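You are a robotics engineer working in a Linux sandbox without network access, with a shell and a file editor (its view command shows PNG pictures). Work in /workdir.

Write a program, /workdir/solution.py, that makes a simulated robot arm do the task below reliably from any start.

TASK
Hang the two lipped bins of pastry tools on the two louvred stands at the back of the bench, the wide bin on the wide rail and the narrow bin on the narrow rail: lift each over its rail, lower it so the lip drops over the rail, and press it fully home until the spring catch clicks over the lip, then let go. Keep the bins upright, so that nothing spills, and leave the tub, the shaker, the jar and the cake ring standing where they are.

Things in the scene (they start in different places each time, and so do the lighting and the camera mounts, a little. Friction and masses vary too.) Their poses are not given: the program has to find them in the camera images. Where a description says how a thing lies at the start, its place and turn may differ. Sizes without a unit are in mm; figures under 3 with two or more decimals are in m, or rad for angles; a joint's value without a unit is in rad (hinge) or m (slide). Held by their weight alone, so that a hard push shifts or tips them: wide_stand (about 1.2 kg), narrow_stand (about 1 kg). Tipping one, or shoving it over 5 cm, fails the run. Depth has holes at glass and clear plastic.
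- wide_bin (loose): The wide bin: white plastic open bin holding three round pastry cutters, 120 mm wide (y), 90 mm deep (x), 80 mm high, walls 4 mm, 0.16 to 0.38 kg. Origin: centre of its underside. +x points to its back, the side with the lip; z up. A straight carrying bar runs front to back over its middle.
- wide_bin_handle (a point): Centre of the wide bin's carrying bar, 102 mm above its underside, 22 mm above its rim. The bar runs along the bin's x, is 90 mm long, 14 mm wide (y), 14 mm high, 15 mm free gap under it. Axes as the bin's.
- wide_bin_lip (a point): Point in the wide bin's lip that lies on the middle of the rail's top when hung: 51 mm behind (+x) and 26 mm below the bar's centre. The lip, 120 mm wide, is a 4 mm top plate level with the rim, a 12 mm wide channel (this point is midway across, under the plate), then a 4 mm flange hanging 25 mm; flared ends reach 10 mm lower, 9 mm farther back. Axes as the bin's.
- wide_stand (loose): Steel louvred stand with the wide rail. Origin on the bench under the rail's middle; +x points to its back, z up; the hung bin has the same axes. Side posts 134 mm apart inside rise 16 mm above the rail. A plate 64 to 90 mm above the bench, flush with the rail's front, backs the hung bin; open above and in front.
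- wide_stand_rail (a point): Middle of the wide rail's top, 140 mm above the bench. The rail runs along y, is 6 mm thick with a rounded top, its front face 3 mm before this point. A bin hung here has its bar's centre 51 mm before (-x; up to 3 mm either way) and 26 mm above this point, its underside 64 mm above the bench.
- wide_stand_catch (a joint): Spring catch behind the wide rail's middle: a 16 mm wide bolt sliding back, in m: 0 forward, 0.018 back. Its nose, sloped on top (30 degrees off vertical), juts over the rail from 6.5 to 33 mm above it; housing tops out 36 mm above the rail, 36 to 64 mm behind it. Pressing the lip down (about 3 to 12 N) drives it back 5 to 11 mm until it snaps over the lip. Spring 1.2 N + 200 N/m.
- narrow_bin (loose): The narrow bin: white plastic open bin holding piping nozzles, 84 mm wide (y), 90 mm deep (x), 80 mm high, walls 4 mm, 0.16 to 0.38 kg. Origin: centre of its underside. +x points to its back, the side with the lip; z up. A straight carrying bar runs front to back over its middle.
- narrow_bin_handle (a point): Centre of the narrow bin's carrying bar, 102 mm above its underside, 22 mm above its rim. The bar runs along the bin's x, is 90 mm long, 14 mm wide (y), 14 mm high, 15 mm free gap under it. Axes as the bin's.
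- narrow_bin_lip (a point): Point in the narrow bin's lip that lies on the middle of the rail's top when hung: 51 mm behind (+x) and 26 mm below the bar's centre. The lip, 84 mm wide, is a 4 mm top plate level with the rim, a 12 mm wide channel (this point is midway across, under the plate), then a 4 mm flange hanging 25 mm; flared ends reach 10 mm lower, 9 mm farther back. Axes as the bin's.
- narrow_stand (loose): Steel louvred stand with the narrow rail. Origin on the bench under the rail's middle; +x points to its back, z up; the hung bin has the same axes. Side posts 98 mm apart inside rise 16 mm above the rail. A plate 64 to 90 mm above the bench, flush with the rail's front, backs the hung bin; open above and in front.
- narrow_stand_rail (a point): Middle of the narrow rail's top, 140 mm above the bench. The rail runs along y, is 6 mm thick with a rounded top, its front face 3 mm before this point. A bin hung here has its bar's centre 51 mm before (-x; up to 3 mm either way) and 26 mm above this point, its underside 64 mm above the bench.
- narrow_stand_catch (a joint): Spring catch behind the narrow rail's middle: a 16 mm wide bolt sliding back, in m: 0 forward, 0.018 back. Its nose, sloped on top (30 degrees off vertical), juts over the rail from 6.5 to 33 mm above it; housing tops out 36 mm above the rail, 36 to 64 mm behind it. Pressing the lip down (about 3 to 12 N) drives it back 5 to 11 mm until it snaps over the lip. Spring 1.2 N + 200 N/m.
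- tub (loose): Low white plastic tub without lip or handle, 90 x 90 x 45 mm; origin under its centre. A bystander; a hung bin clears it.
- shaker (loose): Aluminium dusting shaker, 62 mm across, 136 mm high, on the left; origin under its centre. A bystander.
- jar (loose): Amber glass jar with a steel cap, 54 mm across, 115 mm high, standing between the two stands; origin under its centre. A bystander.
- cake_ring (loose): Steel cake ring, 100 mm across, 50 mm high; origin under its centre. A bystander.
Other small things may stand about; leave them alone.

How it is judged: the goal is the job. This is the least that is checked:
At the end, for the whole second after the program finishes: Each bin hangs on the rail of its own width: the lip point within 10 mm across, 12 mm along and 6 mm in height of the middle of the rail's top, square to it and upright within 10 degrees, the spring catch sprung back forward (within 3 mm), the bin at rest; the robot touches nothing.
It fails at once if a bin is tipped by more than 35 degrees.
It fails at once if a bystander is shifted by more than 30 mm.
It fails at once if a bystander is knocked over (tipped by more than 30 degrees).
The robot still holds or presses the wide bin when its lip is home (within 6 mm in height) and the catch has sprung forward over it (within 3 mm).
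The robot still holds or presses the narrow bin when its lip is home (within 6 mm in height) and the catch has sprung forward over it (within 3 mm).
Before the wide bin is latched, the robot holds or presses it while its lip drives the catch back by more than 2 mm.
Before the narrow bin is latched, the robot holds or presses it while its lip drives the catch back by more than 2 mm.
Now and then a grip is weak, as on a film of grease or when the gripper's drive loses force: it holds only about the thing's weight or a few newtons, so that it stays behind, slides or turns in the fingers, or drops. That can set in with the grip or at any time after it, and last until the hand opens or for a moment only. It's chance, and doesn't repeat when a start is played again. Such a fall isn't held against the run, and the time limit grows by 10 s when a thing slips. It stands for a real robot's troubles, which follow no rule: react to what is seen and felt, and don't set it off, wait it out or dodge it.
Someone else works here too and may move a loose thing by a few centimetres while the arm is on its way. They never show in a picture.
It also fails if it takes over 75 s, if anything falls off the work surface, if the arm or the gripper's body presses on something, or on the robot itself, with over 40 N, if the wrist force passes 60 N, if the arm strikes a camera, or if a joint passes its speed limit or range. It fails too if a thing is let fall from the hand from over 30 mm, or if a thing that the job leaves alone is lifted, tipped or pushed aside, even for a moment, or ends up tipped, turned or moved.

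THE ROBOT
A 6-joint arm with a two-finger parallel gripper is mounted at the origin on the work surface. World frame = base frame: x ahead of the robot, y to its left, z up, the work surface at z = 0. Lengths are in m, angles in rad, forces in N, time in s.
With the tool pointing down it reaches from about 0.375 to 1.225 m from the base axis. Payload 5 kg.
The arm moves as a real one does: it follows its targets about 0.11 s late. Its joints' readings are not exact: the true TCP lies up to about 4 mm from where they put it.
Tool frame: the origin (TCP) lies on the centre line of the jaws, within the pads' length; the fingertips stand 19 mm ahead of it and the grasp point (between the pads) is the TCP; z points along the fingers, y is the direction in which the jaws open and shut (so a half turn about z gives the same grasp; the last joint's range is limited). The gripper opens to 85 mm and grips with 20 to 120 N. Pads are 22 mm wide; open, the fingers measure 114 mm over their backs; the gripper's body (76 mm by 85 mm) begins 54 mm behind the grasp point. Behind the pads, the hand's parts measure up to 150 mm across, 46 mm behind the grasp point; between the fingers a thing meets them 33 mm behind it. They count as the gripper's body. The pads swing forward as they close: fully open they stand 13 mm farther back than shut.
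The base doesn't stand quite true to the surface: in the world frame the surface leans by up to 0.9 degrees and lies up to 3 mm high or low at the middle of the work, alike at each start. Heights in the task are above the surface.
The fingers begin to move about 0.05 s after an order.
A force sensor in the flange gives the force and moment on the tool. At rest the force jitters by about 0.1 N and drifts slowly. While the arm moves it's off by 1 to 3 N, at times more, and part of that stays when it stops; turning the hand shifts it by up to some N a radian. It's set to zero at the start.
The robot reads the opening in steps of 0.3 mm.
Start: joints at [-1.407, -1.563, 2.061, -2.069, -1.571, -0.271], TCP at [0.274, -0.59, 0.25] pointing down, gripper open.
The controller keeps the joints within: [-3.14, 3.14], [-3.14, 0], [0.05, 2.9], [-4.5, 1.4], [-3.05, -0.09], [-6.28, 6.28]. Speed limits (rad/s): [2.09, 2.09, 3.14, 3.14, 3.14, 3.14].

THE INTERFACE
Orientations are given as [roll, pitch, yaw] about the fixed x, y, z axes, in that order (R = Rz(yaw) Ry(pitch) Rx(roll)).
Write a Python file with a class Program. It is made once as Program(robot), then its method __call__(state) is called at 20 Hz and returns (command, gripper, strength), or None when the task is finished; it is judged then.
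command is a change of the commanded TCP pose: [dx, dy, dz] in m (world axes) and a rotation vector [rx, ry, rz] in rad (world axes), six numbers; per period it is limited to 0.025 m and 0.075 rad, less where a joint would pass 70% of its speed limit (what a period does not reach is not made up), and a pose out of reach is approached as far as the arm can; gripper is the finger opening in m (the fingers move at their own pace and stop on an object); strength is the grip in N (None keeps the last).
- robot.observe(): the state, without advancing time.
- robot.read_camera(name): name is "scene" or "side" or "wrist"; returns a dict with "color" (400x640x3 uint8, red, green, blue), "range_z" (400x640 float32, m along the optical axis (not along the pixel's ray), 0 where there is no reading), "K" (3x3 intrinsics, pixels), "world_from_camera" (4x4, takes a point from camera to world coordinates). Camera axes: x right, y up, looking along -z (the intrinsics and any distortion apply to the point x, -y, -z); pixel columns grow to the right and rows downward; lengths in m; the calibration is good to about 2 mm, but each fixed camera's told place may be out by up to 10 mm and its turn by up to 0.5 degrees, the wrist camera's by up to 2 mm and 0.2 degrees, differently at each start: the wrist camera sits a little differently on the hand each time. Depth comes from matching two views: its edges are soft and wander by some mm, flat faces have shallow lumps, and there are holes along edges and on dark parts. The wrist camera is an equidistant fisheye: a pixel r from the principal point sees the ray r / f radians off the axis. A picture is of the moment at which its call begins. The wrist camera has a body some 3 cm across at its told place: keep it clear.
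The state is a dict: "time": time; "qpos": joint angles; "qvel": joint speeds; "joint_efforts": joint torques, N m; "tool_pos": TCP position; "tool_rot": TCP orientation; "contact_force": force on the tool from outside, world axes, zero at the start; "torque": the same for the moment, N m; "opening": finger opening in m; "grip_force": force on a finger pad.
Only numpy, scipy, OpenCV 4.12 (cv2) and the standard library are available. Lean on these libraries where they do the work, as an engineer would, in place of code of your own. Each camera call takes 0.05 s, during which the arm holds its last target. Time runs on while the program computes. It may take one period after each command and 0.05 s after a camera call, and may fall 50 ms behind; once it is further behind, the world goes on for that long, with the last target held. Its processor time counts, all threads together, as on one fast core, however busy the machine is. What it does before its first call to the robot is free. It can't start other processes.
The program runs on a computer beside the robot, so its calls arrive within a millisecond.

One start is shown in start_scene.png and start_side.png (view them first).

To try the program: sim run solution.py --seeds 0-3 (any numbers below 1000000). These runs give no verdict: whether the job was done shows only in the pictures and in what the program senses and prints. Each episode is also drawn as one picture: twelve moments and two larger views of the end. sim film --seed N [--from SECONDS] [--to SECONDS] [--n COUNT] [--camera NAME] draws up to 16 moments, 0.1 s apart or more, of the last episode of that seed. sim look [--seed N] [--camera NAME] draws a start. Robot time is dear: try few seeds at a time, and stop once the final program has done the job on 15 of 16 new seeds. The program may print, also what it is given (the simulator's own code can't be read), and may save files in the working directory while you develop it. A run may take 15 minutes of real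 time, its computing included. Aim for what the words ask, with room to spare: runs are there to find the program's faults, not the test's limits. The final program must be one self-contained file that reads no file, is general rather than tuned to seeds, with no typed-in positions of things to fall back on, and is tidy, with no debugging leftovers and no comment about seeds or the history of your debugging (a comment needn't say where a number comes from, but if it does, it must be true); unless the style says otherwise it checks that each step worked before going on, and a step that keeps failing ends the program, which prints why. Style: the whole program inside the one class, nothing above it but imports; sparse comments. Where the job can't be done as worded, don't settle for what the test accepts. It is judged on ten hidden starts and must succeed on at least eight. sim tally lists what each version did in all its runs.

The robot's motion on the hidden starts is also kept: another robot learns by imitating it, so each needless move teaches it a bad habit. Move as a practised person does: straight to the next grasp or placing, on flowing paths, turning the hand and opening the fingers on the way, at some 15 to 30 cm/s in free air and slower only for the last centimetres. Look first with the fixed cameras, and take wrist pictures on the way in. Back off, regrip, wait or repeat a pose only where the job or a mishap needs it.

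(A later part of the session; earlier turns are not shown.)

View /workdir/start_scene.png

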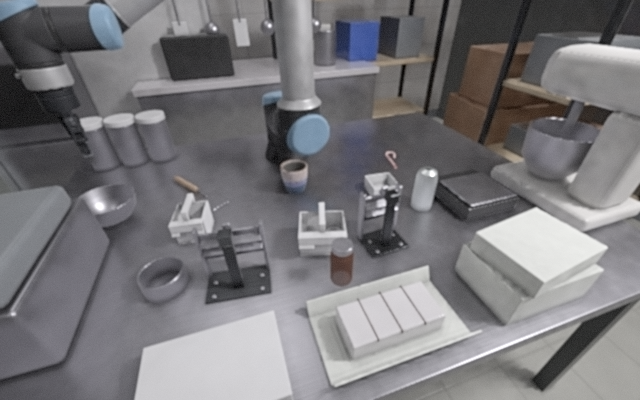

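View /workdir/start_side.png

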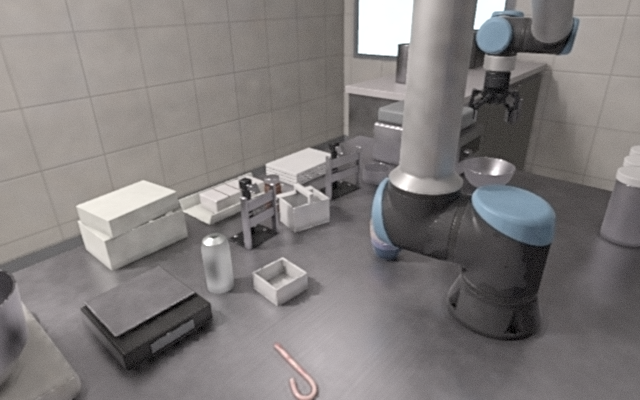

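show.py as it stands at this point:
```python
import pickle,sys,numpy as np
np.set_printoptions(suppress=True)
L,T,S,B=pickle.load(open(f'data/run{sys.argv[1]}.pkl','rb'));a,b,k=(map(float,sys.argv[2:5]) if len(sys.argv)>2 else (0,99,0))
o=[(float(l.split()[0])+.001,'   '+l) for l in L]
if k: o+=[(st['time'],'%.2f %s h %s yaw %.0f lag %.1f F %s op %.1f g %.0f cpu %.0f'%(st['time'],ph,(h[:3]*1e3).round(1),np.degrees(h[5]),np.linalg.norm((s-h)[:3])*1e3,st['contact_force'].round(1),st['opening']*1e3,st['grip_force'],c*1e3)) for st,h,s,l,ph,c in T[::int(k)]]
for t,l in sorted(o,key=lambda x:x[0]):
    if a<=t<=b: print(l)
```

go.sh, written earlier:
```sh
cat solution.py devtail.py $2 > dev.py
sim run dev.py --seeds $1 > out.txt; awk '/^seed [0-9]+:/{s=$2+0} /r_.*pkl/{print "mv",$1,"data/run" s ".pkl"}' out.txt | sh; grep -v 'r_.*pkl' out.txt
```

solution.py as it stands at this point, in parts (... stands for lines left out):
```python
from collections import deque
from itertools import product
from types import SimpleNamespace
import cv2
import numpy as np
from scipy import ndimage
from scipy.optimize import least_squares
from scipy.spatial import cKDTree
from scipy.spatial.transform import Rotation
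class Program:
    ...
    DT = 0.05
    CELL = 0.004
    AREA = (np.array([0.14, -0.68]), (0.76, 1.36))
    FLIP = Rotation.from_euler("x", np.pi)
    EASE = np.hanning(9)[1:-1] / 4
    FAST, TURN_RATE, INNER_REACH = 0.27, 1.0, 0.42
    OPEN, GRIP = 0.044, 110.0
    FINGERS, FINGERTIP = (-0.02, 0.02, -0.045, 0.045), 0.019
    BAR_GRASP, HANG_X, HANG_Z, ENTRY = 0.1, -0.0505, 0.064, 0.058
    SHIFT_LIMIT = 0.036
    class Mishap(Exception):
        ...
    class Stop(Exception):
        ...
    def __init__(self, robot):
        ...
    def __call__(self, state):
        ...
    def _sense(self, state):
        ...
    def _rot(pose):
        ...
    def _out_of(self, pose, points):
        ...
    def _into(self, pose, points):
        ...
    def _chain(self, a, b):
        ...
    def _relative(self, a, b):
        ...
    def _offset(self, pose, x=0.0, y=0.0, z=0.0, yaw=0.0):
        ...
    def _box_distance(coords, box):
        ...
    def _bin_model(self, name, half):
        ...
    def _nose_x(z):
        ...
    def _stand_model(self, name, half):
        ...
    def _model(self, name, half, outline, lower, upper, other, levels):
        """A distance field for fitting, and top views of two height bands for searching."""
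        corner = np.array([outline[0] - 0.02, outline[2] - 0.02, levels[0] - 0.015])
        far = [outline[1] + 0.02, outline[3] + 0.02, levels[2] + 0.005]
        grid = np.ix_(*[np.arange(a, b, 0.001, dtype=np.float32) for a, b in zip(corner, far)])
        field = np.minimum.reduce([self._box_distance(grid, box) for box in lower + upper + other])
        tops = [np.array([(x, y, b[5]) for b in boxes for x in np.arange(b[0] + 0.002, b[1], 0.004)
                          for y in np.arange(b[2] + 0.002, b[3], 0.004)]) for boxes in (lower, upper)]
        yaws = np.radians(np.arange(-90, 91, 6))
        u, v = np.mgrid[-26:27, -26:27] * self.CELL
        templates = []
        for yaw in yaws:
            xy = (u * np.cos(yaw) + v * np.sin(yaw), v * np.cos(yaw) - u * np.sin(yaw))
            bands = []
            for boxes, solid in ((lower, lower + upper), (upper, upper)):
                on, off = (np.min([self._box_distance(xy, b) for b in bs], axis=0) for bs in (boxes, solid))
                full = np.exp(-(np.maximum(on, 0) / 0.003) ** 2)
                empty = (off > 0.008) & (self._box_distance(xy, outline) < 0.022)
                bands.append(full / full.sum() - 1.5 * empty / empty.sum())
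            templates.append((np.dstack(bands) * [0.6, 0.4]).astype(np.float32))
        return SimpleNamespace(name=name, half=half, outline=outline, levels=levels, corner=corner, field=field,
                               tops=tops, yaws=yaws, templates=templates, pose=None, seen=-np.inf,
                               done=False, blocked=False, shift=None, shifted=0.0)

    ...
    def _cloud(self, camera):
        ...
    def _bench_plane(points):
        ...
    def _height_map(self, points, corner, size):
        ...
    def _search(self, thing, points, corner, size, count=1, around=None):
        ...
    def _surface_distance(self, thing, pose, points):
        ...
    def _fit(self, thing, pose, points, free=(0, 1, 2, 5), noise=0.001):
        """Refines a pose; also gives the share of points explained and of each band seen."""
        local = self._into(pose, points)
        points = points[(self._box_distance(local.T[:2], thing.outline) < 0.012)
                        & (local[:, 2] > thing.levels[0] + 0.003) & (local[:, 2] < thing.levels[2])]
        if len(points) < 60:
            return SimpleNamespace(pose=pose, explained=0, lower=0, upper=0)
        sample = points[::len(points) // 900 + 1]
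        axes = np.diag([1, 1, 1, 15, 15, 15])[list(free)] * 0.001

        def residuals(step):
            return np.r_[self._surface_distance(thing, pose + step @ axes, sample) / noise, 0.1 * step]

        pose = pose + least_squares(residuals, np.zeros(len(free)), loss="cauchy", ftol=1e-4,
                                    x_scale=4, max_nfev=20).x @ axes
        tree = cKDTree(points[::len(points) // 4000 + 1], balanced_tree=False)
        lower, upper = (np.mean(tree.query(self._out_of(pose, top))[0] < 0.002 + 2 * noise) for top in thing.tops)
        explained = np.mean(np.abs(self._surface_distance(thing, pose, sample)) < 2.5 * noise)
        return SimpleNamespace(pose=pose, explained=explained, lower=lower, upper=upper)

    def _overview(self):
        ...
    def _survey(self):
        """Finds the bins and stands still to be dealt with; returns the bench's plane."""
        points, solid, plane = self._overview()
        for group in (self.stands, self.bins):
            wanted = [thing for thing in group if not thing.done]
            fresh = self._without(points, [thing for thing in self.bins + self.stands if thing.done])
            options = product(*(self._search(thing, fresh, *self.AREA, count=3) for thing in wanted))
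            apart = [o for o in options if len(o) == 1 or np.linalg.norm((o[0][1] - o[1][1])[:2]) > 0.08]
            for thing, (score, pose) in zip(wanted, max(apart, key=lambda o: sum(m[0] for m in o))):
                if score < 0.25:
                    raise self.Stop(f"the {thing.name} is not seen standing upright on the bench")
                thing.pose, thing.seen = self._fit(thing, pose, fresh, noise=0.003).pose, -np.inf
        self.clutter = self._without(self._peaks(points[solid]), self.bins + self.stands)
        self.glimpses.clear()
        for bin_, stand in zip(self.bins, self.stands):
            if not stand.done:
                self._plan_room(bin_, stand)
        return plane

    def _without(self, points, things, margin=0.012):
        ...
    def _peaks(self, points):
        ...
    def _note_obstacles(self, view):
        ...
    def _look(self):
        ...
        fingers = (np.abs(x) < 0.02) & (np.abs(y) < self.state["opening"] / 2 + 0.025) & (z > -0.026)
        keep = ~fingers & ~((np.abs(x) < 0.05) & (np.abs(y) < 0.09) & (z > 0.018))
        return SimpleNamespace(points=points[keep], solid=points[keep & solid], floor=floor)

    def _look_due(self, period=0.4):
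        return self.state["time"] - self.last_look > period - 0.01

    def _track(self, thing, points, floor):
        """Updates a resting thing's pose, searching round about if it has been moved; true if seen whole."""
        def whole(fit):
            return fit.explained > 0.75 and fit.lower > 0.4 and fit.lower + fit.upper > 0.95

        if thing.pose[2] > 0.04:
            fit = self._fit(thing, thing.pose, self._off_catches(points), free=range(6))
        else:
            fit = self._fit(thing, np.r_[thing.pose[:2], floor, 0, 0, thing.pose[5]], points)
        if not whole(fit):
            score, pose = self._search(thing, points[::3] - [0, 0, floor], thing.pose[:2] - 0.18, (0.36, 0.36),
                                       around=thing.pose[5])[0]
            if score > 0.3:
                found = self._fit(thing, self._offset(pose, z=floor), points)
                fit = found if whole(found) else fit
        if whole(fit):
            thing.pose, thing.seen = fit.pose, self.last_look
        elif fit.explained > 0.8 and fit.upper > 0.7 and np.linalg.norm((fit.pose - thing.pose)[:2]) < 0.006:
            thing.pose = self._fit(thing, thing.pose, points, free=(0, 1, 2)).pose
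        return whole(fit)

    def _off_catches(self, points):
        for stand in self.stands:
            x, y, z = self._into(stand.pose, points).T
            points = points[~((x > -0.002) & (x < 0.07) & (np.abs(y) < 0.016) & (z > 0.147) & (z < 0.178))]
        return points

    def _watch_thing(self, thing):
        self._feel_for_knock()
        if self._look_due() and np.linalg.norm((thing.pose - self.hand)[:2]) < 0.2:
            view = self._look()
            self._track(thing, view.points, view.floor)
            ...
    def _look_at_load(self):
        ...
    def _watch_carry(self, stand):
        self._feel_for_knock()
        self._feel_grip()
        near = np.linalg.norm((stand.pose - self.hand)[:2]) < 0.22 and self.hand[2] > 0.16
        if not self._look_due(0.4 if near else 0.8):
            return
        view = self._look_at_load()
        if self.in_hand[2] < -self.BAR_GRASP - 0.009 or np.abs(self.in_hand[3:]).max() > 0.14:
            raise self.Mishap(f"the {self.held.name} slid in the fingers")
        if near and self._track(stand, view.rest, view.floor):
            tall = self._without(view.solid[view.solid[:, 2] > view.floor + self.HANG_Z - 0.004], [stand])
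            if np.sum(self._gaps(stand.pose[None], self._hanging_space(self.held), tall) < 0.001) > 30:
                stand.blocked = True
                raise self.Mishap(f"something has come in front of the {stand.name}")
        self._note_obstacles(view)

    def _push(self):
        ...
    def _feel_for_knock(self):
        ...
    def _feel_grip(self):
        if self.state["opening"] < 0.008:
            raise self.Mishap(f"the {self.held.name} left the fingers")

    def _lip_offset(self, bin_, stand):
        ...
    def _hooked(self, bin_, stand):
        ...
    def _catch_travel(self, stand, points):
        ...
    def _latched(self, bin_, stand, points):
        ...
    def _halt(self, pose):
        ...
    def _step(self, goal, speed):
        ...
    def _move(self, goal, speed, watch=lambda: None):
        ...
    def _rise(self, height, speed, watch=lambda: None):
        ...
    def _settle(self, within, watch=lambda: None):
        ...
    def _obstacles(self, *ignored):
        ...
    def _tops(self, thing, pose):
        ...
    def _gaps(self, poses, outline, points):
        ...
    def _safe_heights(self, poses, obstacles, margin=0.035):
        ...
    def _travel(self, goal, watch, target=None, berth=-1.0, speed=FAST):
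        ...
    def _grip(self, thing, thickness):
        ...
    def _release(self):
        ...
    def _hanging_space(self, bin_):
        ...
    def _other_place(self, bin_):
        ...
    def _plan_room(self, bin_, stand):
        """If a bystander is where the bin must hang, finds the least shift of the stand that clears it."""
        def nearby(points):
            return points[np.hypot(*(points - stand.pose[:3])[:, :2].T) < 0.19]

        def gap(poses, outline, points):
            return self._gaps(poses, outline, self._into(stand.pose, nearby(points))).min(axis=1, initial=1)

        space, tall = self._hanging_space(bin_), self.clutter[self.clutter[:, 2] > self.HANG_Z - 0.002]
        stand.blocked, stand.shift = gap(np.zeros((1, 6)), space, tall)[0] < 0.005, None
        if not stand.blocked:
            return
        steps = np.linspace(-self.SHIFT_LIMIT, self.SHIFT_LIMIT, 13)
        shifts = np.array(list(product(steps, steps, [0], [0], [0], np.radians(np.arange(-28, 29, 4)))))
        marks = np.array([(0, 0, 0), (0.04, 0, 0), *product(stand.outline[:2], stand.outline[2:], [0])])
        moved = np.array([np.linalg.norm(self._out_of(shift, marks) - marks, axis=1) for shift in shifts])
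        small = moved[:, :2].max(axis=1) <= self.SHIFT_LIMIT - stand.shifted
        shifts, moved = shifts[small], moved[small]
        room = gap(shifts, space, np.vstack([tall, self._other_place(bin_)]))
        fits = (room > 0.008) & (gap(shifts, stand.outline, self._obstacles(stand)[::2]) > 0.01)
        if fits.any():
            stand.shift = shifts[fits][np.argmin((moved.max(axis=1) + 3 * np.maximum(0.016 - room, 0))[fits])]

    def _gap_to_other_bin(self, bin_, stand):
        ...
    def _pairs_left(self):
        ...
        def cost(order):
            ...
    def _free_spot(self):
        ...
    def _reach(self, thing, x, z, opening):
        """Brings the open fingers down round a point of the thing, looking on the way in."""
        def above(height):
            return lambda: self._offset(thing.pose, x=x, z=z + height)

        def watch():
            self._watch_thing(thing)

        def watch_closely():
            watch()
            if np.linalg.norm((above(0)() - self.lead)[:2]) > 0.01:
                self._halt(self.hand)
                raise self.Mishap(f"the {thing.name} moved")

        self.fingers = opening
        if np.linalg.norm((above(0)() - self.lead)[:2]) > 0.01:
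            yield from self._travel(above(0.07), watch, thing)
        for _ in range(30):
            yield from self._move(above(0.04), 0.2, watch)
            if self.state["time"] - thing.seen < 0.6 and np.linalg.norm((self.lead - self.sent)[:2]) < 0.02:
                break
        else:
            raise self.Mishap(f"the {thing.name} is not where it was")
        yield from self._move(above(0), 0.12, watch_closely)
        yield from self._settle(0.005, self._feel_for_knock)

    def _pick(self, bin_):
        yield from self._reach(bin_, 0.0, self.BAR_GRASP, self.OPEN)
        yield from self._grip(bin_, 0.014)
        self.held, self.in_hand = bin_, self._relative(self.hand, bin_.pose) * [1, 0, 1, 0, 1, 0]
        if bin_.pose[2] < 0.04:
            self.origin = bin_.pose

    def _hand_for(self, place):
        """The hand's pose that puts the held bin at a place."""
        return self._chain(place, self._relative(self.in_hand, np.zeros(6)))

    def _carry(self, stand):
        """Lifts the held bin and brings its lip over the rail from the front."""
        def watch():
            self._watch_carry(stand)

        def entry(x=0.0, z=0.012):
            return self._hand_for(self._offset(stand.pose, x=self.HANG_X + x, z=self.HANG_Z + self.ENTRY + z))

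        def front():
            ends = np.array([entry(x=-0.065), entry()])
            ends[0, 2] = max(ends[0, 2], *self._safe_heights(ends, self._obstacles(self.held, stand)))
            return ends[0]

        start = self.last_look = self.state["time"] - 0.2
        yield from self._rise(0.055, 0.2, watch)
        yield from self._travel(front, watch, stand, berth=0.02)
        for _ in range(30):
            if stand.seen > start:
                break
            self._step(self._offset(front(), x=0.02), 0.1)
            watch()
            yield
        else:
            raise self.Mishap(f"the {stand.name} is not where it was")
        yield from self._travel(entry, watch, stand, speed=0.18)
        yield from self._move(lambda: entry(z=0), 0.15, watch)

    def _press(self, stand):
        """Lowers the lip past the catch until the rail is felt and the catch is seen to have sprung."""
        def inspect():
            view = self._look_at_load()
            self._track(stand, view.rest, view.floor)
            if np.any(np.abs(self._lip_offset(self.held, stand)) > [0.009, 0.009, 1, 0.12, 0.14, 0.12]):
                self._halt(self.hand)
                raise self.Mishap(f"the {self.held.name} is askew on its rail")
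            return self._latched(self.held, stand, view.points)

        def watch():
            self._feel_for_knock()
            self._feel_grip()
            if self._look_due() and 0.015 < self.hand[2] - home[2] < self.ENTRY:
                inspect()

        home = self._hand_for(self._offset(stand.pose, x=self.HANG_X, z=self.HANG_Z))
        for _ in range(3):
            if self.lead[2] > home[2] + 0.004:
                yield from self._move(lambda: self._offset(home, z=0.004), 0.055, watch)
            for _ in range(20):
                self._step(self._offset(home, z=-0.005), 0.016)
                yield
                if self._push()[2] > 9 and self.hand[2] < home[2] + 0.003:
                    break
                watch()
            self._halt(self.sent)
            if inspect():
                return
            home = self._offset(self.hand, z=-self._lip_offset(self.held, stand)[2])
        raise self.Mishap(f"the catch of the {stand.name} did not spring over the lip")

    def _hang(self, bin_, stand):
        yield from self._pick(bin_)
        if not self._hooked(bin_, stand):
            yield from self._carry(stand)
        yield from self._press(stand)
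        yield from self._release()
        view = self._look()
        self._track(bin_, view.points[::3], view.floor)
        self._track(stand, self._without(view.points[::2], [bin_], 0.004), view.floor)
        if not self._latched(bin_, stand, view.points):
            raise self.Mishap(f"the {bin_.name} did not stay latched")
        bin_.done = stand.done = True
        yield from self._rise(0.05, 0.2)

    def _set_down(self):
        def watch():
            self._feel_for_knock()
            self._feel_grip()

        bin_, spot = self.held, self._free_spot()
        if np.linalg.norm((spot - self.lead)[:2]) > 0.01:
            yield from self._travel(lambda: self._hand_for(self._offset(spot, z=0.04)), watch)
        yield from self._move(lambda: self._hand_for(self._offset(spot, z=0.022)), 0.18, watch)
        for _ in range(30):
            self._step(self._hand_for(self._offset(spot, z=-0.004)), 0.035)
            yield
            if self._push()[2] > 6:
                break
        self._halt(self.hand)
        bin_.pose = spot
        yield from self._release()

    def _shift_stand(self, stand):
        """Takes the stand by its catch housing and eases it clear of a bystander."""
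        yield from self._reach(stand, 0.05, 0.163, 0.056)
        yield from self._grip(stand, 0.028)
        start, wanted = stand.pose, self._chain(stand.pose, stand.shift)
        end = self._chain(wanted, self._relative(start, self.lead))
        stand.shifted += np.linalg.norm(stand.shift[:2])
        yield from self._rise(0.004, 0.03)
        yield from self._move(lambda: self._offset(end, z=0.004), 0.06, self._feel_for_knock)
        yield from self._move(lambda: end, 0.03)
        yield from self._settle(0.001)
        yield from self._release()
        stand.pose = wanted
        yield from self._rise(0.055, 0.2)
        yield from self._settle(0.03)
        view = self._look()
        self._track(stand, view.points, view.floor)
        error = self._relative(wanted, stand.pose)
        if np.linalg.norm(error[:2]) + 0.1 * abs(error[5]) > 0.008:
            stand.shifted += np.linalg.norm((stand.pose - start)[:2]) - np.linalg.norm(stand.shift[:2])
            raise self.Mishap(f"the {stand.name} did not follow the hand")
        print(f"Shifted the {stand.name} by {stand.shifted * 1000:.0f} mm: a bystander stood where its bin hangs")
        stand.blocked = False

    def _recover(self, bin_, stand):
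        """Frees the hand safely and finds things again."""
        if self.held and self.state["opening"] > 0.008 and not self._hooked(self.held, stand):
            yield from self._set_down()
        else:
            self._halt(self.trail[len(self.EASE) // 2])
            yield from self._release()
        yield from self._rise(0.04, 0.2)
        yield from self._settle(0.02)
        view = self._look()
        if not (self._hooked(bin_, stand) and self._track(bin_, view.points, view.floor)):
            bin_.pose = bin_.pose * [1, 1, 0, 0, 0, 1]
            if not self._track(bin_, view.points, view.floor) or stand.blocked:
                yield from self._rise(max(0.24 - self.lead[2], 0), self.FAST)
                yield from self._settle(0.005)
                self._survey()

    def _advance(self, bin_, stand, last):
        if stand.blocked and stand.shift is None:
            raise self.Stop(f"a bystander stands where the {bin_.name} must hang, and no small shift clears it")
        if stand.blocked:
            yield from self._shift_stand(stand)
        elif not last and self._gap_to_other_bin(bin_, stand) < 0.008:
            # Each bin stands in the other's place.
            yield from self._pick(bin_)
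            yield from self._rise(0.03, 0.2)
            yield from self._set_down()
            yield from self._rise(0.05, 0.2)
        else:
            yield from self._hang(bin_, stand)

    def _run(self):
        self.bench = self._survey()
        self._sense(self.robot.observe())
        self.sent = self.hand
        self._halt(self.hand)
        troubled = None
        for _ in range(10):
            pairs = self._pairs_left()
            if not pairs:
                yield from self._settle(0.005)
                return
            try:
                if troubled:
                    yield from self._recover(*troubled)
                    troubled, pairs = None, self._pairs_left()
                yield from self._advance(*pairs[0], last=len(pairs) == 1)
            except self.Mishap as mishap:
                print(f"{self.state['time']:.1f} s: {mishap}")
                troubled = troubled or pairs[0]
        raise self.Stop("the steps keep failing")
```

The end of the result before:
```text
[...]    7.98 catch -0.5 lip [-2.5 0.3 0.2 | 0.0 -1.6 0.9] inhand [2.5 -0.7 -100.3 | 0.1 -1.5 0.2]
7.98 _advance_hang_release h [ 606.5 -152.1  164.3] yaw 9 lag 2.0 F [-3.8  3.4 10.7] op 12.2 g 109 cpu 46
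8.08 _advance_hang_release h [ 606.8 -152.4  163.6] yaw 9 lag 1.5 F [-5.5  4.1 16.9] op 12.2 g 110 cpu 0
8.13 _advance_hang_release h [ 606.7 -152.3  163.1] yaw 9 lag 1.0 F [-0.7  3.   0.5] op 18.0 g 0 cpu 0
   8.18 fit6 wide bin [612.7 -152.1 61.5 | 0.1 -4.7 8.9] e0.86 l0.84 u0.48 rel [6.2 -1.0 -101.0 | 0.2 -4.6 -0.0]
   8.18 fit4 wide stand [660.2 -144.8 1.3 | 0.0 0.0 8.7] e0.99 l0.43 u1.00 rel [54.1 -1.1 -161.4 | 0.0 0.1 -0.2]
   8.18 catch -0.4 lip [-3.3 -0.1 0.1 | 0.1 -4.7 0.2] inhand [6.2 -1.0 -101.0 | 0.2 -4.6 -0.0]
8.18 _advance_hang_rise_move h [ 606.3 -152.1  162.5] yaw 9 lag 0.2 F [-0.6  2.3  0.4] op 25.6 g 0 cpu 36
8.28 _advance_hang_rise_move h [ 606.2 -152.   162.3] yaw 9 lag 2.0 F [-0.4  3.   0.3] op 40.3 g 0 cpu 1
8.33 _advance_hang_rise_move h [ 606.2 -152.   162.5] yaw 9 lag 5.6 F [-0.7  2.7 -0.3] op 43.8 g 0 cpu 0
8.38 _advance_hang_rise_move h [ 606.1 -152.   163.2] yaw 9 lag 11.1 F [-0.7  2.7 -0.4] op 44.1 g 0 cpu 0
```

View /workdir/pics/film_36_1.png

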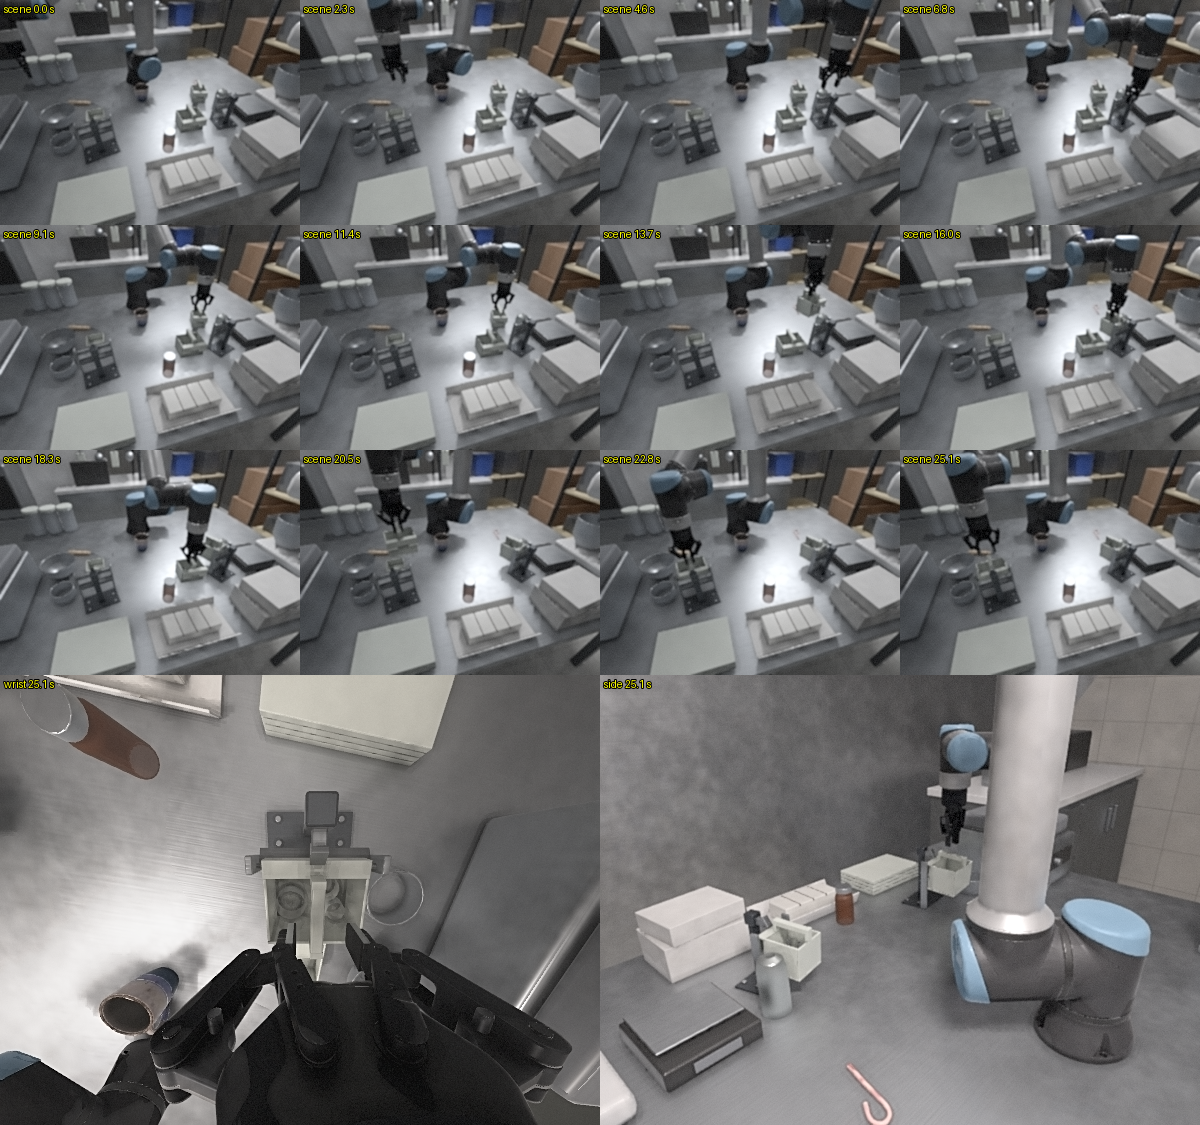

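```bash
cd /workdir; python3 show.py 1 12.4 16 2 | grep -v -e search -e fit4 -e fit3; cat > grip.py <<'E'
import pickle,sys,numpy as np
for s in sys.argv[1:]:
    L,T,S,B=pickle.load(open(f'data/run{s}.pkl','rb'));o=[];last=0
    for st,*_ in T:
        if abs(st['grip_force']-last)>6: last=st['grip_force'];o.append('%.2f:%.0f'%(st['time'],last))
    print(s,' '.join(o),'maxcpu',sorted(round(t[-1]*1e3) for t in T)[-4:])
E
python3 grip.py 0 1 2 3 4
```

```text
12.42 _advance_hang_carry_travel h [375.  311.5 153.3] yaw -18 lag 34.3 F [ 2.2  4.3 -2. ] op 13.3 g 44 cpu 1
   12.47 fit6 narrow bin [375.6 312.1 63.4 | -0.0 0.3 -17.4] e0.98 l0.82 u0.42 rel [-0.0 0.8 -100.1 | 0.0 0.3 0.2]
12.57 _advance_hang_carry_travel h [376.9 311.1 182.4] yaw -17 lag 31.8 F [ 3.7  5.6 -2.6] op 13.3 g 44 cpu 1
12.67 _advance_hang_carry_travel h [378.1 310.1 200.8] yaw -17 lag 39.6 F [ 3.   5.  -2.5] op 13.3 g 43 cpu 2
12.77 _advance_hang_carry_travel h [382.7 308.6 225.4] yaw -15 lag 36.3 F [ 0.9  4.3 -1.1] op 13.3 g 40 cpu 0
12.87 _advance_hang_carry_travel h [391.4 305.4 247.7] yaw -12 lag 29.0 F [ 2.9  5.9 -2. ] op 13.3 g 39 cpu 51
   12.87 fit6 narrow bin [383.6 307.9 143.9 | 0.0 4.7 -12.4] e0.97 l0.81 u0.42 rel [-8.2 0.8 -103.8 | 0.0 4.7 -0.2]
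13.02 _advance_hang_carry_travel h [406.3 299.4 263.1] yaw -7 lag 24.6 F [ 0.6  6.  -2. ] op 13.3 g 38 cpu 4
13.12 _advance_hang_carry_travel h [420.2 293.9 266.6] yaw -2 lag 26.7 F [ 2.2  9.  -1.6] op 13.1 g 41 cpu 3
13.22 _advance_hang_carry_travel h [436.1 287.7 268.5] yaw 3 lag 26.4 F [ 4.5  7.1 -0.9] op 13.1 g 43 cpu 0
   13.27 fit6 narrow bin [437.8 284.8 163.4 | 0.1 3.4 6.0] e0.98 l0.81 u0.44 rel [-9.2 0.8 -105.5 | 0.0 5.0 0.1]
13.37 _advance_hang_carry_travel h [456.9 279.5 269.7] yaw 10 lag 18.3 F [ 2.1  9.4 -1.7] op 13.1 g 43 cpu 1
13.47 _advance_hang_carry_travel h [467.5 275.7 269.9] yaw 14 lag 19.0 F [ 0.8  7.3 -1.7] op 13.1 g 43 cpu 0
13.57 _advance_hang_carry_travel h [479.4 273.8 270.3] yaw 17 lag 22.1 F [ 0.8  7.7 -1.3] op 13.1 g 43 cpu 1
13.67 _advance_hang_carry_travel h [492.9 275.8 271. ] yaw 18 lag 26.1 F [ 1.6  8.7 -2. ] op 11.4 g 113 cpu 46
   13.67 fit6 narrow bin [491.8 276.1 163.7 | -0.1 0.5 17.7] e0.98 l0.81 u0.45 rel [-9.7 0.7 -106.9 | -0.0 5.1 -0.0]
13.82 _advance_hang_carry_move h [511.2 281.  271.5] yaw 18 lag 22.3 F [ 1.2  7.6 -3.3] op 11.4 g 111 cpu 0
13.92 _advance_hang_carry_move h [524.8 285.3 271.3] yaw 18 lag 17.1 F [ 1.5  9.2 -0.9] op 11.4 g 111 cpu 0
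14.02 _advance_hang_carry_move h [535.3 288.9 267.5] yaw 18 lag 17.3 F [ 2.6  8.6 -1.4] op 11.4 g 111 cpu 0
14.12 _advance_hang_press_move h [539.7 290.5 257.7] yaw 18 lag 18.7 F [ 2.6  9.  -1.4] op 11.4 g 111 cpu 0
14.22 _advance_hang_press_move h [540.4 290.8 245.3] yaw 18 lag 13.8 F [ 1.5  8.6 -1.8] op 11.4 g 111 cpu 0
14.32 _advance_hang_press_move h [540.4 290.9 235.5] yaw 18 lag 9.6 F [ 1.2  9.3 -2.2] op 11.4 g 111 cpu 0
   14.37 fit6 narrow bin [539.6 291.5 124.8 | 0.0 0.4 17.7] e0.97 l0.82 u0.45 rel [-10.0 0.8 -106.6 | -0.0 5.5 -0.0]
   14.37 catch -1.0 lip [-0.5 0.5 55.2 | 0.0 0.4 -0.0] inhand [-10.0 0.8 -106.6 | -0.0 5.5 -0.0]
14.47 _advance_hang_press_move h [540.3 290.8 226.8] yaw 18 lag 6.4 F [ 1.1 10.1 -2.3] op 11.4 g 111 cpu 0
14.57 _advance_hang_press_move h [540.5 290.9 222.8] yaw 18 lag 7.9 F [ 1.   9.5 -1.7] op 11.4 g 111 cpu 0
14.67 _advance_hang_press_move h [540.4 290.9 217.6] yaw 18 lag 8.2 F [0.4 8.6 0. ] op 11.4 g 111 cpu 0
14.77 _advance_hang_press_move h [540.3 290.9 212.1] yaw 18 lag 8.3 F [-0.2  8.8 -0. ] op 11.4 g 111 cpu 48
   14.77 fit6 narrow bin [539.9 291.6 105.0 | -0.0 0.2 17.4] e0.97 l0.81 u0.44 rel [-9.7 0.8 -106.7 | -0.1 5.3 -0.3]
   14.77 catch 3.8 lip [-0.9 -0.4 35.7 | -0.0 0.2 0.3] inhand [-9.7 0.8 -106.7 | -0.1 5.3 -0.3]
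14.92 _advance_hang_press_move h [540.2 290.8 205.8] yaw 18 lag 7.4 F [-0.1  9.2 -0.9] op 11.4 g 111 cpu 0
15.02 _advance_hang_press_move h [540.3 290.9 201.1] yaw 18 lag 8.2 F [2.4 8.3 1.4] op 11.4 g 111 cpu 1
15.12 _advance_hang_press_move h [541.  291.  196.4] yaw 18 lag 9.0 F [3.9 9.8 4.8] op 11.4 g 112 cpu 0
15.22 _advance_hang_press h [540.7 290.9 190.7] yaw 18 lag 8.1 F [ 3.3 10.  -1.5] op 11.4 g 111 cpu 0
15.32 _advance_hang_press h [540.4 290.8 185.2] yaw 18 lag 5.7 F [ 3.1 10.2 -1.7] op 11.4 g 111 cpu 0
15.42 _advance_hang_press h [540.4 290.8 181.3] yaw 18 lag 3.6 F [ 3.5  9.2 -0.2] op 11.4 g 111 cpu 0
15.52 _advance_hang_press h [540.5 290.9 178.8] yaw 18 lag 2.6 F [ 3.8 10.1 -1.3] op 11.4 g 111 cpu 0
15.62 _advance_hang_press h [540.5 290.9 176.8] yaw 18 lag 2.3 F [ 1.6  9.  -1.8] op 11.4 g 111 cpu 0
15.72 _advance_hang_press h [540.9 291.  175.6] yaw 18 lag 2.6 F [-0.2  8.7  7.2] op 11.4 g 112 cpu 0
   15.77 fit6 narrow bin [543.2 292.9 67.9 | 0.2 -1.3 17.4] e0.82 l0.79 u0.45 rel [-7.3 1.1 -107.0 | 0.1 3.9 -0.3]
   15.77 catch -0.4 lip [-1.7 -0.0 0.2 | 0.2 -1.3 -0.1] inhand [-7.3 1.1 -107.0 | 0.1 3.9 -0.3]
15.87 _advance_hang_release h [541.7 291.2 174.4] yaw 18 lag 1.7 F [-3.1  7.5 17.2] op 11.4 g 114 cpu 0
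15.97 _advance_hang_rise_move h [541.1 291.1 173.3] yaw 18 lag 0.1 F [1.1 9.2 0.9] op 24.8 g 0 cpu 43
   15.97 fit6 narrow bin [546.0 293.8 65.0 | 0.3 -4.8 18.0] e0.82 l0.82 u0.50 rel [-4.3 1.1 -108.3 | 0.3 0.3 0.3]
   15.97 catch -0.4 lip [-3.4 0.2 0.0 | 0.3 -4.8 0.5] inhand [-4.3 1.1 -108.3 | 0.3 0.3 0.3]
0 3.27:107 7.58:0 10.32:107 14.43:0 maxcpu [53, 63, 68, 843]
1 5.57:6 5.62:110 6.62:0 9.47:108 9.72:46 9.77:17 9.87:10 9.92:0 11.87:108 12.12:61 12.17:46 12.82:39 13.67:113 15.92:0 18.12:108 23.12:0 maxcpu [54, 56, 63, 775]
2 3.83:107 8.13:0 10.63:107 14.73:0 maxcpu [66, 72, 75, 705]
3 2.89:107 8.74:0 11.09:107 14.99:0 maxcpu [66, 67, 71, 717]
4 3.99:107 8.24:0 11.69:10 11.74:110 12.69:0 15.19:108 18.84:0 maxcpu [59, 61, 65, 766]
```

```bash
cd /workdir; cat > ed.py <<'E'
s=open('solution.py').read()
def rep(a,b):
    global s
    assert s.count(a)==1,(s.count(a),a); s=s.replace(a,b)
def between(a,b,new):
    global s
    i=s.index(a); j=s.index(b,i) if b else len(s); s=s[:i]+new+s[j:]
def save(): open('solution.py','w').write(s)
E
python3 - <<'E'
from ed import *
rep("shift=None, shifted=0.0)","shift=None, first=None)")
rep("""noise=0.003).pose, -np.inf
""","""noise=0.003).pose, -np.inf
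                if thing.first is None:
                    thing.first = thing.pose
""")
between("    def _track(","    def _off_catches",'''    def _track(self, thing, points, floor):
        """Updates a resting thing's pose, searching round about if it has been moved; true if seen whole."""
        if self._on_bench(thing):
            fit = self._fit(thing, np.r_[thing.pose[:2], floor, 0, 0, thing.pose[5]], points)
        else:
            fit = self._fit(thing, thing.pose, self._off_catches(points), free=range(6))
        if not (fit.whole or fit.top):
            found = self._find_near(thing, points, floor)
            fit = found if found and (found.whole or found.top) else fit
        if fit.whole:
            thing.pose, thing.seen = fit.pose, self.last_look
        elif fit.top and np.linalg.norm((fit.pose - thing.pose)[:2]) > 0.006:
            thing.pose = fit.pose
        elif fit.top:
            thing.pose = self._fit(thing, thing.pose, points, free=(0, 1, 2)).pose
        return fit.whole

    def _find_near(self, thing, points, level, free=(0, 1, 2, 5)):
        (score, pose), = self._search(thing, points[::3] - [0, 0, level], thing.pose[:2] - 0.18, (0.36, 0.36),
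                                      around=thing.pose[5])
        return self._fit(thing, self._offset(pose, z=level), points, free) if score > 0.25 else None

    @staticmethod
    def _on_bench(thing):
        return thing.pose[2] < 0.02 and np.abs(thing.pose[3:5]).max() < 0.04

''')
rep("return SimpleNamespace(pose=pose, explained=0, lower=0, upper=0)","return SimpleNamespace(pose=pose, explained=0, lower=0, upper=0, whole=False, top=False)")
rep("return SimpleNamespace(pose=pose, explained=explained, lower=lower, upper=upper)",
"""return SimpleNamespace(pose=pose, explained=explained, lower=lower, upper=upper,
                               whole=explained > 0.75 and lower > 0.4 and lower + upper > 0.95,
                               top=explained > 0.85 and upper > 0.8)""")
rep("""        self._feel_grip()
        near =""","""        self._feel_grip()
        if not self._hold_is_firm():
            raise self.Mishap(f"the {self.held.name} is slipping")
        near =""")
rep("""        if self.in_hand[2] < -self.BAR_GRASP - 0.009 or np.abs(self.in_hand[3:]).max() > 0.14:
            raise self.Mishap(f"the {self.held.name} slid in the fingers")
""","")
rep("""        if self.state["opening"] < 0.008:
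            raise self.Mishap(f"the {self.held.name} left the fingers")
""","""        self.held.pose = self._chain(self.hand, self.in_hand)
        if self.state["opening"] < 0.008:
            raise self.Mishap(f"the {self.held.name} left the fingers")

    def _hold_is_firm(self):
        in_place = self.in_hand[2] > -self.BAR_GRASP - 0.009 and np.abs(self.in_hand[3:]).max() < 0.14
        return in_place and self.state["grip_force"] > 0.65 * self.GRIP
""")
rep("""        small = moved[:, :2].max(axis=1) <= self.SHIFT_LIMIT - stand.shifted
""","""        small = moved[:, :2].max(axis=1) <= self.SHIFT_LIMIT - np.linalg.norm((stand.pose - stand.first)[:2])
""")
rep("self.HANG_Z - 0.002]","self.HANG_Z - 0.004]")
between("        def watch_closely():","    def _hand_for",'''        def within(pose, distance):
            off = self._relative(above(0)(), pose)
            return np.linalg.norm(off[:2]) + 0.05 * np.linalg.norm(off[3:]) < distance

        self.fingers = opening
        if not within(self.lead, 0.03):
            yield from self._travel(above(0.07), watch, thing)
        for _ in range(70):
            watch()
            lined_up = self.state["time"] - thing.seen < 1.0 and within(self.lead, 0.005) and within(self.sent, 0.02)
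            gate = self._relative(above(0)(), self.lead)[2] > 0.042
            if gate or not lined_up:
                self._step(above(0.04)(), 0.2)
            elif self._step(above(0)(), 0.12):
                break
            yield
        else:
            raise self.Mishap(f"the {thing.name} is not where it was")
        yield from self._settle(0.005, self._feel_for_knock)

    def _pick(self, bin_):
        yield from self._reach(bin_, 0.0, self.BAR_GRASP, self.OPEN)
        yield from self._grip(bin_, 0.014)
        self.held, self.in_hand = bin_, self._relative(self.hand, bin_.pose) * [1, 0, 1, 0, 1, 0]
        if self._on_bench(bin_):
            self.origin = bin_.pose

''')
between("    def _press(","    def _set_down",'''    def _press(self, stand):
        """Lowers the lip past the catch until the rail is felt; true once the catch is seen to have sprung."""
        def inspect():
            view = self._look_at_load()
            self._track(stand, view.rest, view.floor)
            return view.points

        def askew():
            return np.any(np.abs(self._lip_offset(self.held, stand)) > [0.009, 0.008, 1, 0.12, 0.15, 0.12])

        home = self._hand_for(self._offset(stand.pose, x=self.HANG_X, z=self.HANG_Z))
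        for _ in range(4):
            if self._hooked(self.held, stand):
                home = self.hand - [0, 0, self._lip_offset(self.held, stand)[2], 0, 0, 0]
            bottom = home - [0, 0, 0.005, 0, 0, 0]
            for _ in range(60):
                self._feel_for_knock()
                self._feel_grip()
                height = self.hand[2] - home[2]
                if self._look_due() and 0.015 < height < self.ENTRY + 0.005:
                    inspect()
                    if askew():
                        self._halt(self.hand)
                        return False
                if height < -0.004 or (height < 0.003 and self._push()[2] > 9):
                    break
                self._step(bottom, 0.055 if self.lead[2] > home[2] + 0.004 else 0.016)
                yield
            self._halt(self.sent)
            if self._latched(self.held, stand, inspect()):
                return True
            if askew():
                return False
            home = self.hand - [0, 0, self._lip_offset(self.held, stand)[2], 0, 0, 0]
        return False

    def _hang(self, bin_, stand):
        yield from self._pick(bin_)
        for attempt in range(2):
            if not self._hooked(bin_, stand):
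                yield from self._carry(stand)
            if (yield from self._press(stand)):
                break
            if attempt or not self._hold_is_firm():
                raise self.Mishap(f"the {bin_.name} did not latch on its rail")
        yield from self._release()
        view = self._look()
        seen = self._track(bin_, view.points[::3], view.floor)
        self._track(stand, self._without(view.points[::2], [bin_], 0.004), view.floor)
        if not (seen and self._latched(bin_, stand, view.points)):
            raise self.Mishap(f"the {bin_.name} did not stay latched")
        bin_.done = stand.done = True
        yield from self._rise(0.05, 0.2)

''')
rep("""        bin_, spot = self.held, self._free_spot()
        if np.linalg.norm((spot - self.lead)[:2]) > 0.01:
            yield from self._travel(lambda: self._hand_for(self._offset(spot, z=0.04)), watch)
        yield from self._move(lambda: self._hand_for(self._offset(spot, z=0.022)), 0.18, watch)
        for _ in range(30):
            self._step(self._hand_for(self._offset(spot, z=-0.004)), 0.035)
            yield
            if self._push()[2] > 6:
                break
        self._halt(self.hand)
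        bin_.pose = spot
""","""        def above(height):
            return self._hand_for(self._offset(spot, z=height))

        if np.linalg.norm((above(0) - self.lead)[:2]) > 0.01:
            yield from self._travel(lambda: above(0.04), watch, speed=0.2)
        if self.lead[2] > above(0.012)[2]:
            yield from self._move(lambda: above(0.012), 0.18, watch)
        for _ in range(40):
            if self._push()[2] > 9 or self.hand[2] < above(0.0005)[2]:
                break
            self._step(above(-0.002), 0.035)
            yield
        self._halt(self.hand)
        self.held.pose = spot
""")
rep("def _set_down(self):","def _set_down(self, spot):")
between("        start, wanted = stand.pose","    def _advance",'''        wanted = self._chain(stand.pose, stand.shift)
        end = self._chain(wanted, self._relative(stand.pose, self.lead))
        yield from self._rise(0.003, 0.03)
        yield from self._move(lambda: self._offset(end, z=0.003), 0.04, self._feel_for_knock)
        yield from self._move(lambda: end, 0.03)
        yield from self._settle(0.001)
        yield from self._release()
        yield from self._rise(0.06, 0.2)
        yield from self._settle(0.035)
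        fit = self._fit(stand, wanted, self._look().points)
        stand.pose, error = fit.pose, self._relative(wanted, fit.pose)
        if fit.explained < 0.7 or np.linalg.norm(error[:2]) + 0.1 * abs(error[5]) > 0.006:
            raise self.Mishap(f"the {stand.name} did not follow the hand")
        print(f"Shifted the {stand.name} by {np.linalg.norm(stand.shift[:2]) * 1000:.0f} mm and "
              f"{np.degrees(stand.shift[5]):.0f} degrees: a bystander stood where its bin hangs")
        stand.blocked = False

    def _find_again(self, bin_):
        """Looks for a bin that was put down or has fallen, perhaps onto something."""
        view = self._look()
        if self._track(bin_, view.points, view.floor):
            return True
        for level in (0, 0.025, 0.05):
            fit = self._find_near(bin_, view.points, view.floor + level, free=range(6))
            if fit and fit.whole:
                bin_.pose = fit.pose
                return True
        return False

    def _recover(self, bin_, stand):
        """Frees the hand safely and finds things again."""
        if self.held and self.state["opening"] > 0.008 and not self._hooked(bin_, stand):
            just_lifted = np.linalg.norm((self.sent - self.origin)[:2]) < 0.01
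            if just_lifted:
                self._halt(self.sent)
            yield from self._set_down(self.origin if just_lifted else self._free_spot())
        else:
            self._halt(self.trail[len(self.EASE) // 2])
            yield from self._release()
        if stand.blocked or not self._find_again(bin_):
            yield from self._rise(max(0.24 - self.lead[2], 0), self.FAST)
            yield from self._settle(0.005)
            if stand.blocked or not self._find_again(bin_):
                self._survey()

''')
rep("            yield from self._set_down()\n","            yield from self._set_down(self._free_spot())\n")
between("        troubled = None",None,'''        troubled = None
        for _ in range(12):
            try:
                if troubled:
                    yield from self._recover(*troubled)
                pairs = self._pairs_left()
                if not pairs:
                    yield from self._settle(0.005)
                    return
                troubled = troubled or pairs[0]
                yield from self._advance(*troubled, last=len(pairs) == 1)
                troubled = None
            except self.Mishap as mishap:
                print(f"{self.state['time']:.1f} s: {mishap}")
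        raise self.Stop("the steps keep failing")
''')
rep("""        else:
            raise self.Mishap(f"the {stand.name} is not where it was")""","""        else:
            stand.blocked = True
            raise self.Mishap(f"the {stand.name} is hidden or not where it was")""")
save()
E
sh go.sh 5-12; python3 grip.py 5 6 7 8 9 10 11 12
```

```text
seed 5: ran (16.52 s, 0.68 s of it while the program computed)
  peaks (forces smoothed over 0.04 s; joint_speed as a share of its limit): {'wrist_N': 16.29, 'joint_speed': 0.31}
  printed:
    5.0 s: the narrow bin is slipping
    10.19 catch -0.8 lip [-3.7 -0.6 -0.3 | 0.2 -4.5 0.6] inhand [5.3 -1.3 -101.1 | 0.3 -4.1 0.1]
    Traceback (most recent call last):
      File "/workdir/dev.py", line 821, in __call__
        try: c=super().__call__(st)
               ~~~~~~~~~~~~~~~~^^^^
      File "/workdir/dev.py", line 56, in __call__
        next(self.job)
        ~~~~^^^^^^^^^^
      File "/workdir/dev.py", line 791, in _run
        yield from self._advance(*troubled, last=len(pairs) == 1)
      File "/workdir/dev.py", line 774, in _advance
        yield from self._hang(bin_, stand)
      File "/workdir/dev.py", line 678, in _hang
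        yield from self._carry(stand)
      File "/workdir/dev.py", line 625, in _carry
        yield from self._travel(front, watch, stand, berth=0.02)
      File "/workdir/dev.py", line 469, in _travel
        watch()
        ~~~~~^^
      File "/workdir/dev.py", line 613, in watch
        self._watch_carry(stand)
        ~~~~~~~~~~~~~~~~~^^^^^^^
      File "/workdir/dev.py", line 367, in _watch_carry
        if near and self._track(stand, view.rest, view.floor):
                    ~~~~~~~~~~~^^^^^^^^^^^^^^^^^^^^^^^^^^^^^^
      File "/workdir/dev.py", line 314, in _track
        found = self._find_near(thing, points, floor)
      File "/workdir/dev.py", line 327, in _find_near
        return self._fit(thing, self._offset(pose, z=level), points, free) if score > 0.25 else None
               ~~~~~~~~~^^^^^^^^^^^^^^^^^^^^^^^^^^^^^^^^^^^^^^^^^^^^^^^^^^
    TypeError: Program._fit() takes 4 positional arguments but 5 were given
    
    END 15.1 [False, True]
seed 6: ran (18.42 s, 0.57 s of it while the program computed)
  peaks (forces smoothed over 0.04 s; joint_speed as a share of its limit): {'wrist_N': 20.33, 'joint_speed': 0.32}
  printed:
    9.27 catch -0.7 lip [-3.6 0.4 0.4 | 0.3 -4.3 0.5] inhand [3.9 -0.6 -101.0 | 0.2 -3.7 -0.3]
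    11.9 s: the narrow bin is slipping
    16.52 catch -0.6 lip [-3.5 -0.1 0.2 | 0.5 -4.1 0.6] inhand [3.9 -0.8 -100.4 | 0.7 -3.5 0.1]
    END 17.1 [True, True]
seed 7: ran (17.3 s, 0.6 s of it while the program computed)
  peaks (forces smoothed over 0.04 s; joint_speed as a share of its limit): {'wrist_N': 15.11, 'joint_speed': 0.31}
  printed:
    8.05 catch -0.7 lip [-3.5 0.0 0.0 | 0.1 -4.4 0.5] inhand [6.3 0.2 -101.2 | 0.2 -4.5 -0.0]
    15.40 catch -0.6 lip [-3.4 -0.4 -0.1 | 0.2 -5.0 0.5] inhand [6.6 -0.2 -101.6 | 0.1 -4.8 0.3]
    END 16.0 [True, True]
seed 8: ran (15.19 s, 0.54 s of it while the program computed)
  peaks (forces smoothed over 0.04 s; joint_speed as a share of its limit): {'wrist_N': 16.19, 'joint_speed': 0.23}; upsets: ['wide_bin was moved 16 mm at 7.7 s']
  printed:
    6.24 catch -0.5 lip [-3.4 -0.5 -0.1 | 0.4 -4.7 0.5] inhand [6.4 1.0 -101.2 | 0.7 -4.5 -0.2]
    13.29 catch -0.6 lip [-3.5 -0.0 0.1 | 0.3 -4.7 0.5] inhand [4.9 0.7 -101.6 | 0.5 -4.5 0.4]
    END 13.9 [True, True]
seed 9: ran (5.77 s, 0.62 s of it while the program computed)
  peaks (forces smoothed over 0.04 s; joint_speed as a share of its limit): {'wrist_N': 7.34, 'joint_speed': 0.24}; upsets: ['wide_bin was moved 22 mm at 2.3 s']
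  printed:
    Traceback (most recent call last):
      File "/workdir/dev.py", line 821, in __call__
        try: c=super().__call__(st)
               ~~~~~~~~~~~~~~~~^^^^
      File "/workdir/dev.py", line 56, in __call__
        next(self.job)
        ~~~~^^^^^^^^^^
      File "/workdir/dev.py", line 791, in _run
        yield from self._advance(*troubled, last=len(pairs) == 1)
      File "/workdir/dev.py", line 774, in _advance
        yield from self._hang(bin_, stand)
      File "/workdir/dev.py", line 678, in _hang
        yield from self._carry(stand)
      File "/workdir/dev.py", line 625, in _carry
        yield from self._travel(front, watch, stand, berth=0.02)
      File "/workdir/dev.py", line 469, in _travel
        watch()
        ~~~~~^^
      File "/workdir/dev.py", line 613, in watch
        self._watch_carry(stand)
        ~~~~~~~~~~~~~~~~~^^^^^^^
      File "/workdir/dev.py", line 367, in _watch_carry
        if near and self._track(stand, view.rest, view.floor):
                    ~~~~~~~~~~~^^^^^^^^^^^^^^^^^^^^^^^^^^^^^^
      File "/workdir/dev.py", line 314, in _track
        found = self._find_near(thing, points, floor)
      File "/workdir/dev.py", line 327, in _find_near
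        return self._fit(thing, self._offset(pose, z=level), points, free) if score > 0.25 else None
               ~~~~~~~~~^^^^^^^^^^^^^^^^^^^^^^^^^^^^^^^^^^^^^^^^^^^^^^^^^^
    TypeError: Program._fit() takes 4 positional arguments but 5 were given
    
    END 4.4 [False, False]
seed 10: ran (16.67 s, 0.53 s of it while the program computed)
  peaks (forces smoothed over 0.04 s; joint_speed as a share of its limit): {'wrist_N': 20.83, 'joint_speed': 0.38}
  printed:
    3.5 s: the wide bin is slipping
    8.07 catch -0.6 lip [-3.4 0.4 0.0 | 0.2 -4.9 0.3] inhand [3.6 0.9 -102.4 | 0.4 -5.0 0.2]
    14.78 catch -0.6 lip [-3.4 0.3 0.0 | 0.1 -4.5 0.5] inhand [6.4 0.7 -100.7 | 0.0 -4.1 0.1]
    END 15.4 [True, True]
seed 11: ran (17.75 s, 0.6 s of it while the program computed)
  peaks (forces smoothed over 0.04 s; joint_speed as a share of its limit): {'wrist_N': 17.05, 'joint_speed': 0.32}
  printed:
    8.80 catch -0.8 lip [-3.6 -0.2 -0.0 | 0.0 -4.7 -0.2] inhand [6.6 -0.9 -100.2 | 0.1 -4.4 -0.4]
    15.85 catch -0.7 lip [-3.5 -0.7 -0.3 | 0.2 -5.0 0.1] inhand [7.5 -1.3 -101.2 | 0.2 -4.9 0.0]
    END 16.4 [True, True]
seed 12: ran (4.86 s, 0.56 s of it while the program computed)
  peaks (forces smoothed over 0.04 s; joint_speed as a share of its limit): {'wrist_N': 2.68, 'joint_speed': 0.32}
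  printed:
    Traceback (most recent call last):
      File "/workdir/dev.py", line 821, in __call__
        try: c=super().__call__(st)
               ~~~~~~~~~~~~~~~~^^^^
      File "/workdir/dev.py", line 56, in __call__
        next(self.job)
        ~~~~^^^^^^^^^^
      File "/workdir/dev.py", line 791, in _run
        yield from self._advance(*troubled, last=len(pairs) == 1)
      File "/workdir/dev.py", line 774, in _advance
        yield from self._hang(bin_, stand)
      File "/workdir/dev.py", line 675, in _hang
        yield from self._pick(bin_)
      File "/workdir/dev.py", line 600, in _pick
        yield from self._reach(bin_, 0.0, self.BAR_GRASP, self.OPEN)
      File "/workdir/dev.py", line 585, in _reach
        yield from self._travel(above(0.07), watch, thing)
      File "/workdir/dev.py", line 469, in _travel
        watch()
        ~~~~~^^
      File "/workdir/dev.py", line 577, in watch
        self._watch_thing(thing)
        ~~~~~~~~~~~~~~~~~^^^^^^^
      File "/workdir/dev.py", line 343, in _watch_thing
        self._track(thing, view.points, view.floor)
        ~~~~~~~~~~~^^^^^^^^^^^^^^^^^^^^^^^^^^^^^^^^
      File "/workdir/dev.py", line 314, in _track
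        found = self._find_near(thing, points, floor)
      File "/workdir/dev.py", line 327, in _find_near
        return self._fit(thing, self._offset(pose, z=level), points, free) if score > 0.25 else None
               ~~~~~~~~~^^^^^^^^^^^^^^^^^^^^^^^^^^^^^^^^^^^^^^^^^^^^^^^^^^
    TypeError: Program._fit() takes 4 positional arguments but 5 were given
    
    END 3.5 [False, False]
seed 5 drawn, picture: /workdir/pics/film_44_5.png
seed 6 drawn, picture: /workdir/pics/film_44_6.png
seed 7 drawn, picture: /workdir/pics/film_44_7.png
seed 8 drawn, picture: /workdir/pics/film_44_8.png
seed 9 drawn, picture: /workdir/pics/film_44_9.png
seed 10 drawn, picture: /workdir/pics/film_44_10.png
seed 11 drawn, picture: /workdir/pics/film_44_11.png
seed 12 drawn, picture: /workdir/pics/film_44_12.png
8 run
5 4.79:107 5.04:45 5.09:16 5.74:0 6.14:108 10.14:0 13.74:107 maxcpu [44, 46, 63, 676]
6 5.32:107 9.22:0 11.67:107 11.92:46 11.97:19 12.12:13 12.52:19 12.62:0 13.02:108 16.47:0 maxcpu [46, 47, 48, 664]
7 3.55:107 8.00:0 10.30:107 15.35:0 maxcpu [41, 43, 43, 659]
8 2.74:107 6.19:0 8.99:108 13.24:0 maxcpu [46, 46, 47, 659]
9 3.83:107 maxcpu [29, 30, 48, 679]
10 3.27:107 3.48:82 3.52:43 4.22:0 4.62:107 8.03:0 10.93:108 14.72:0 maxcpu [46, 49, 52, 659]
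11 5.30:107 8.75:0 11.30:107 15.80:0 maxcpu [47, 47, 53, 717]
12  maxcpu [3, 3, 51, 686]
```

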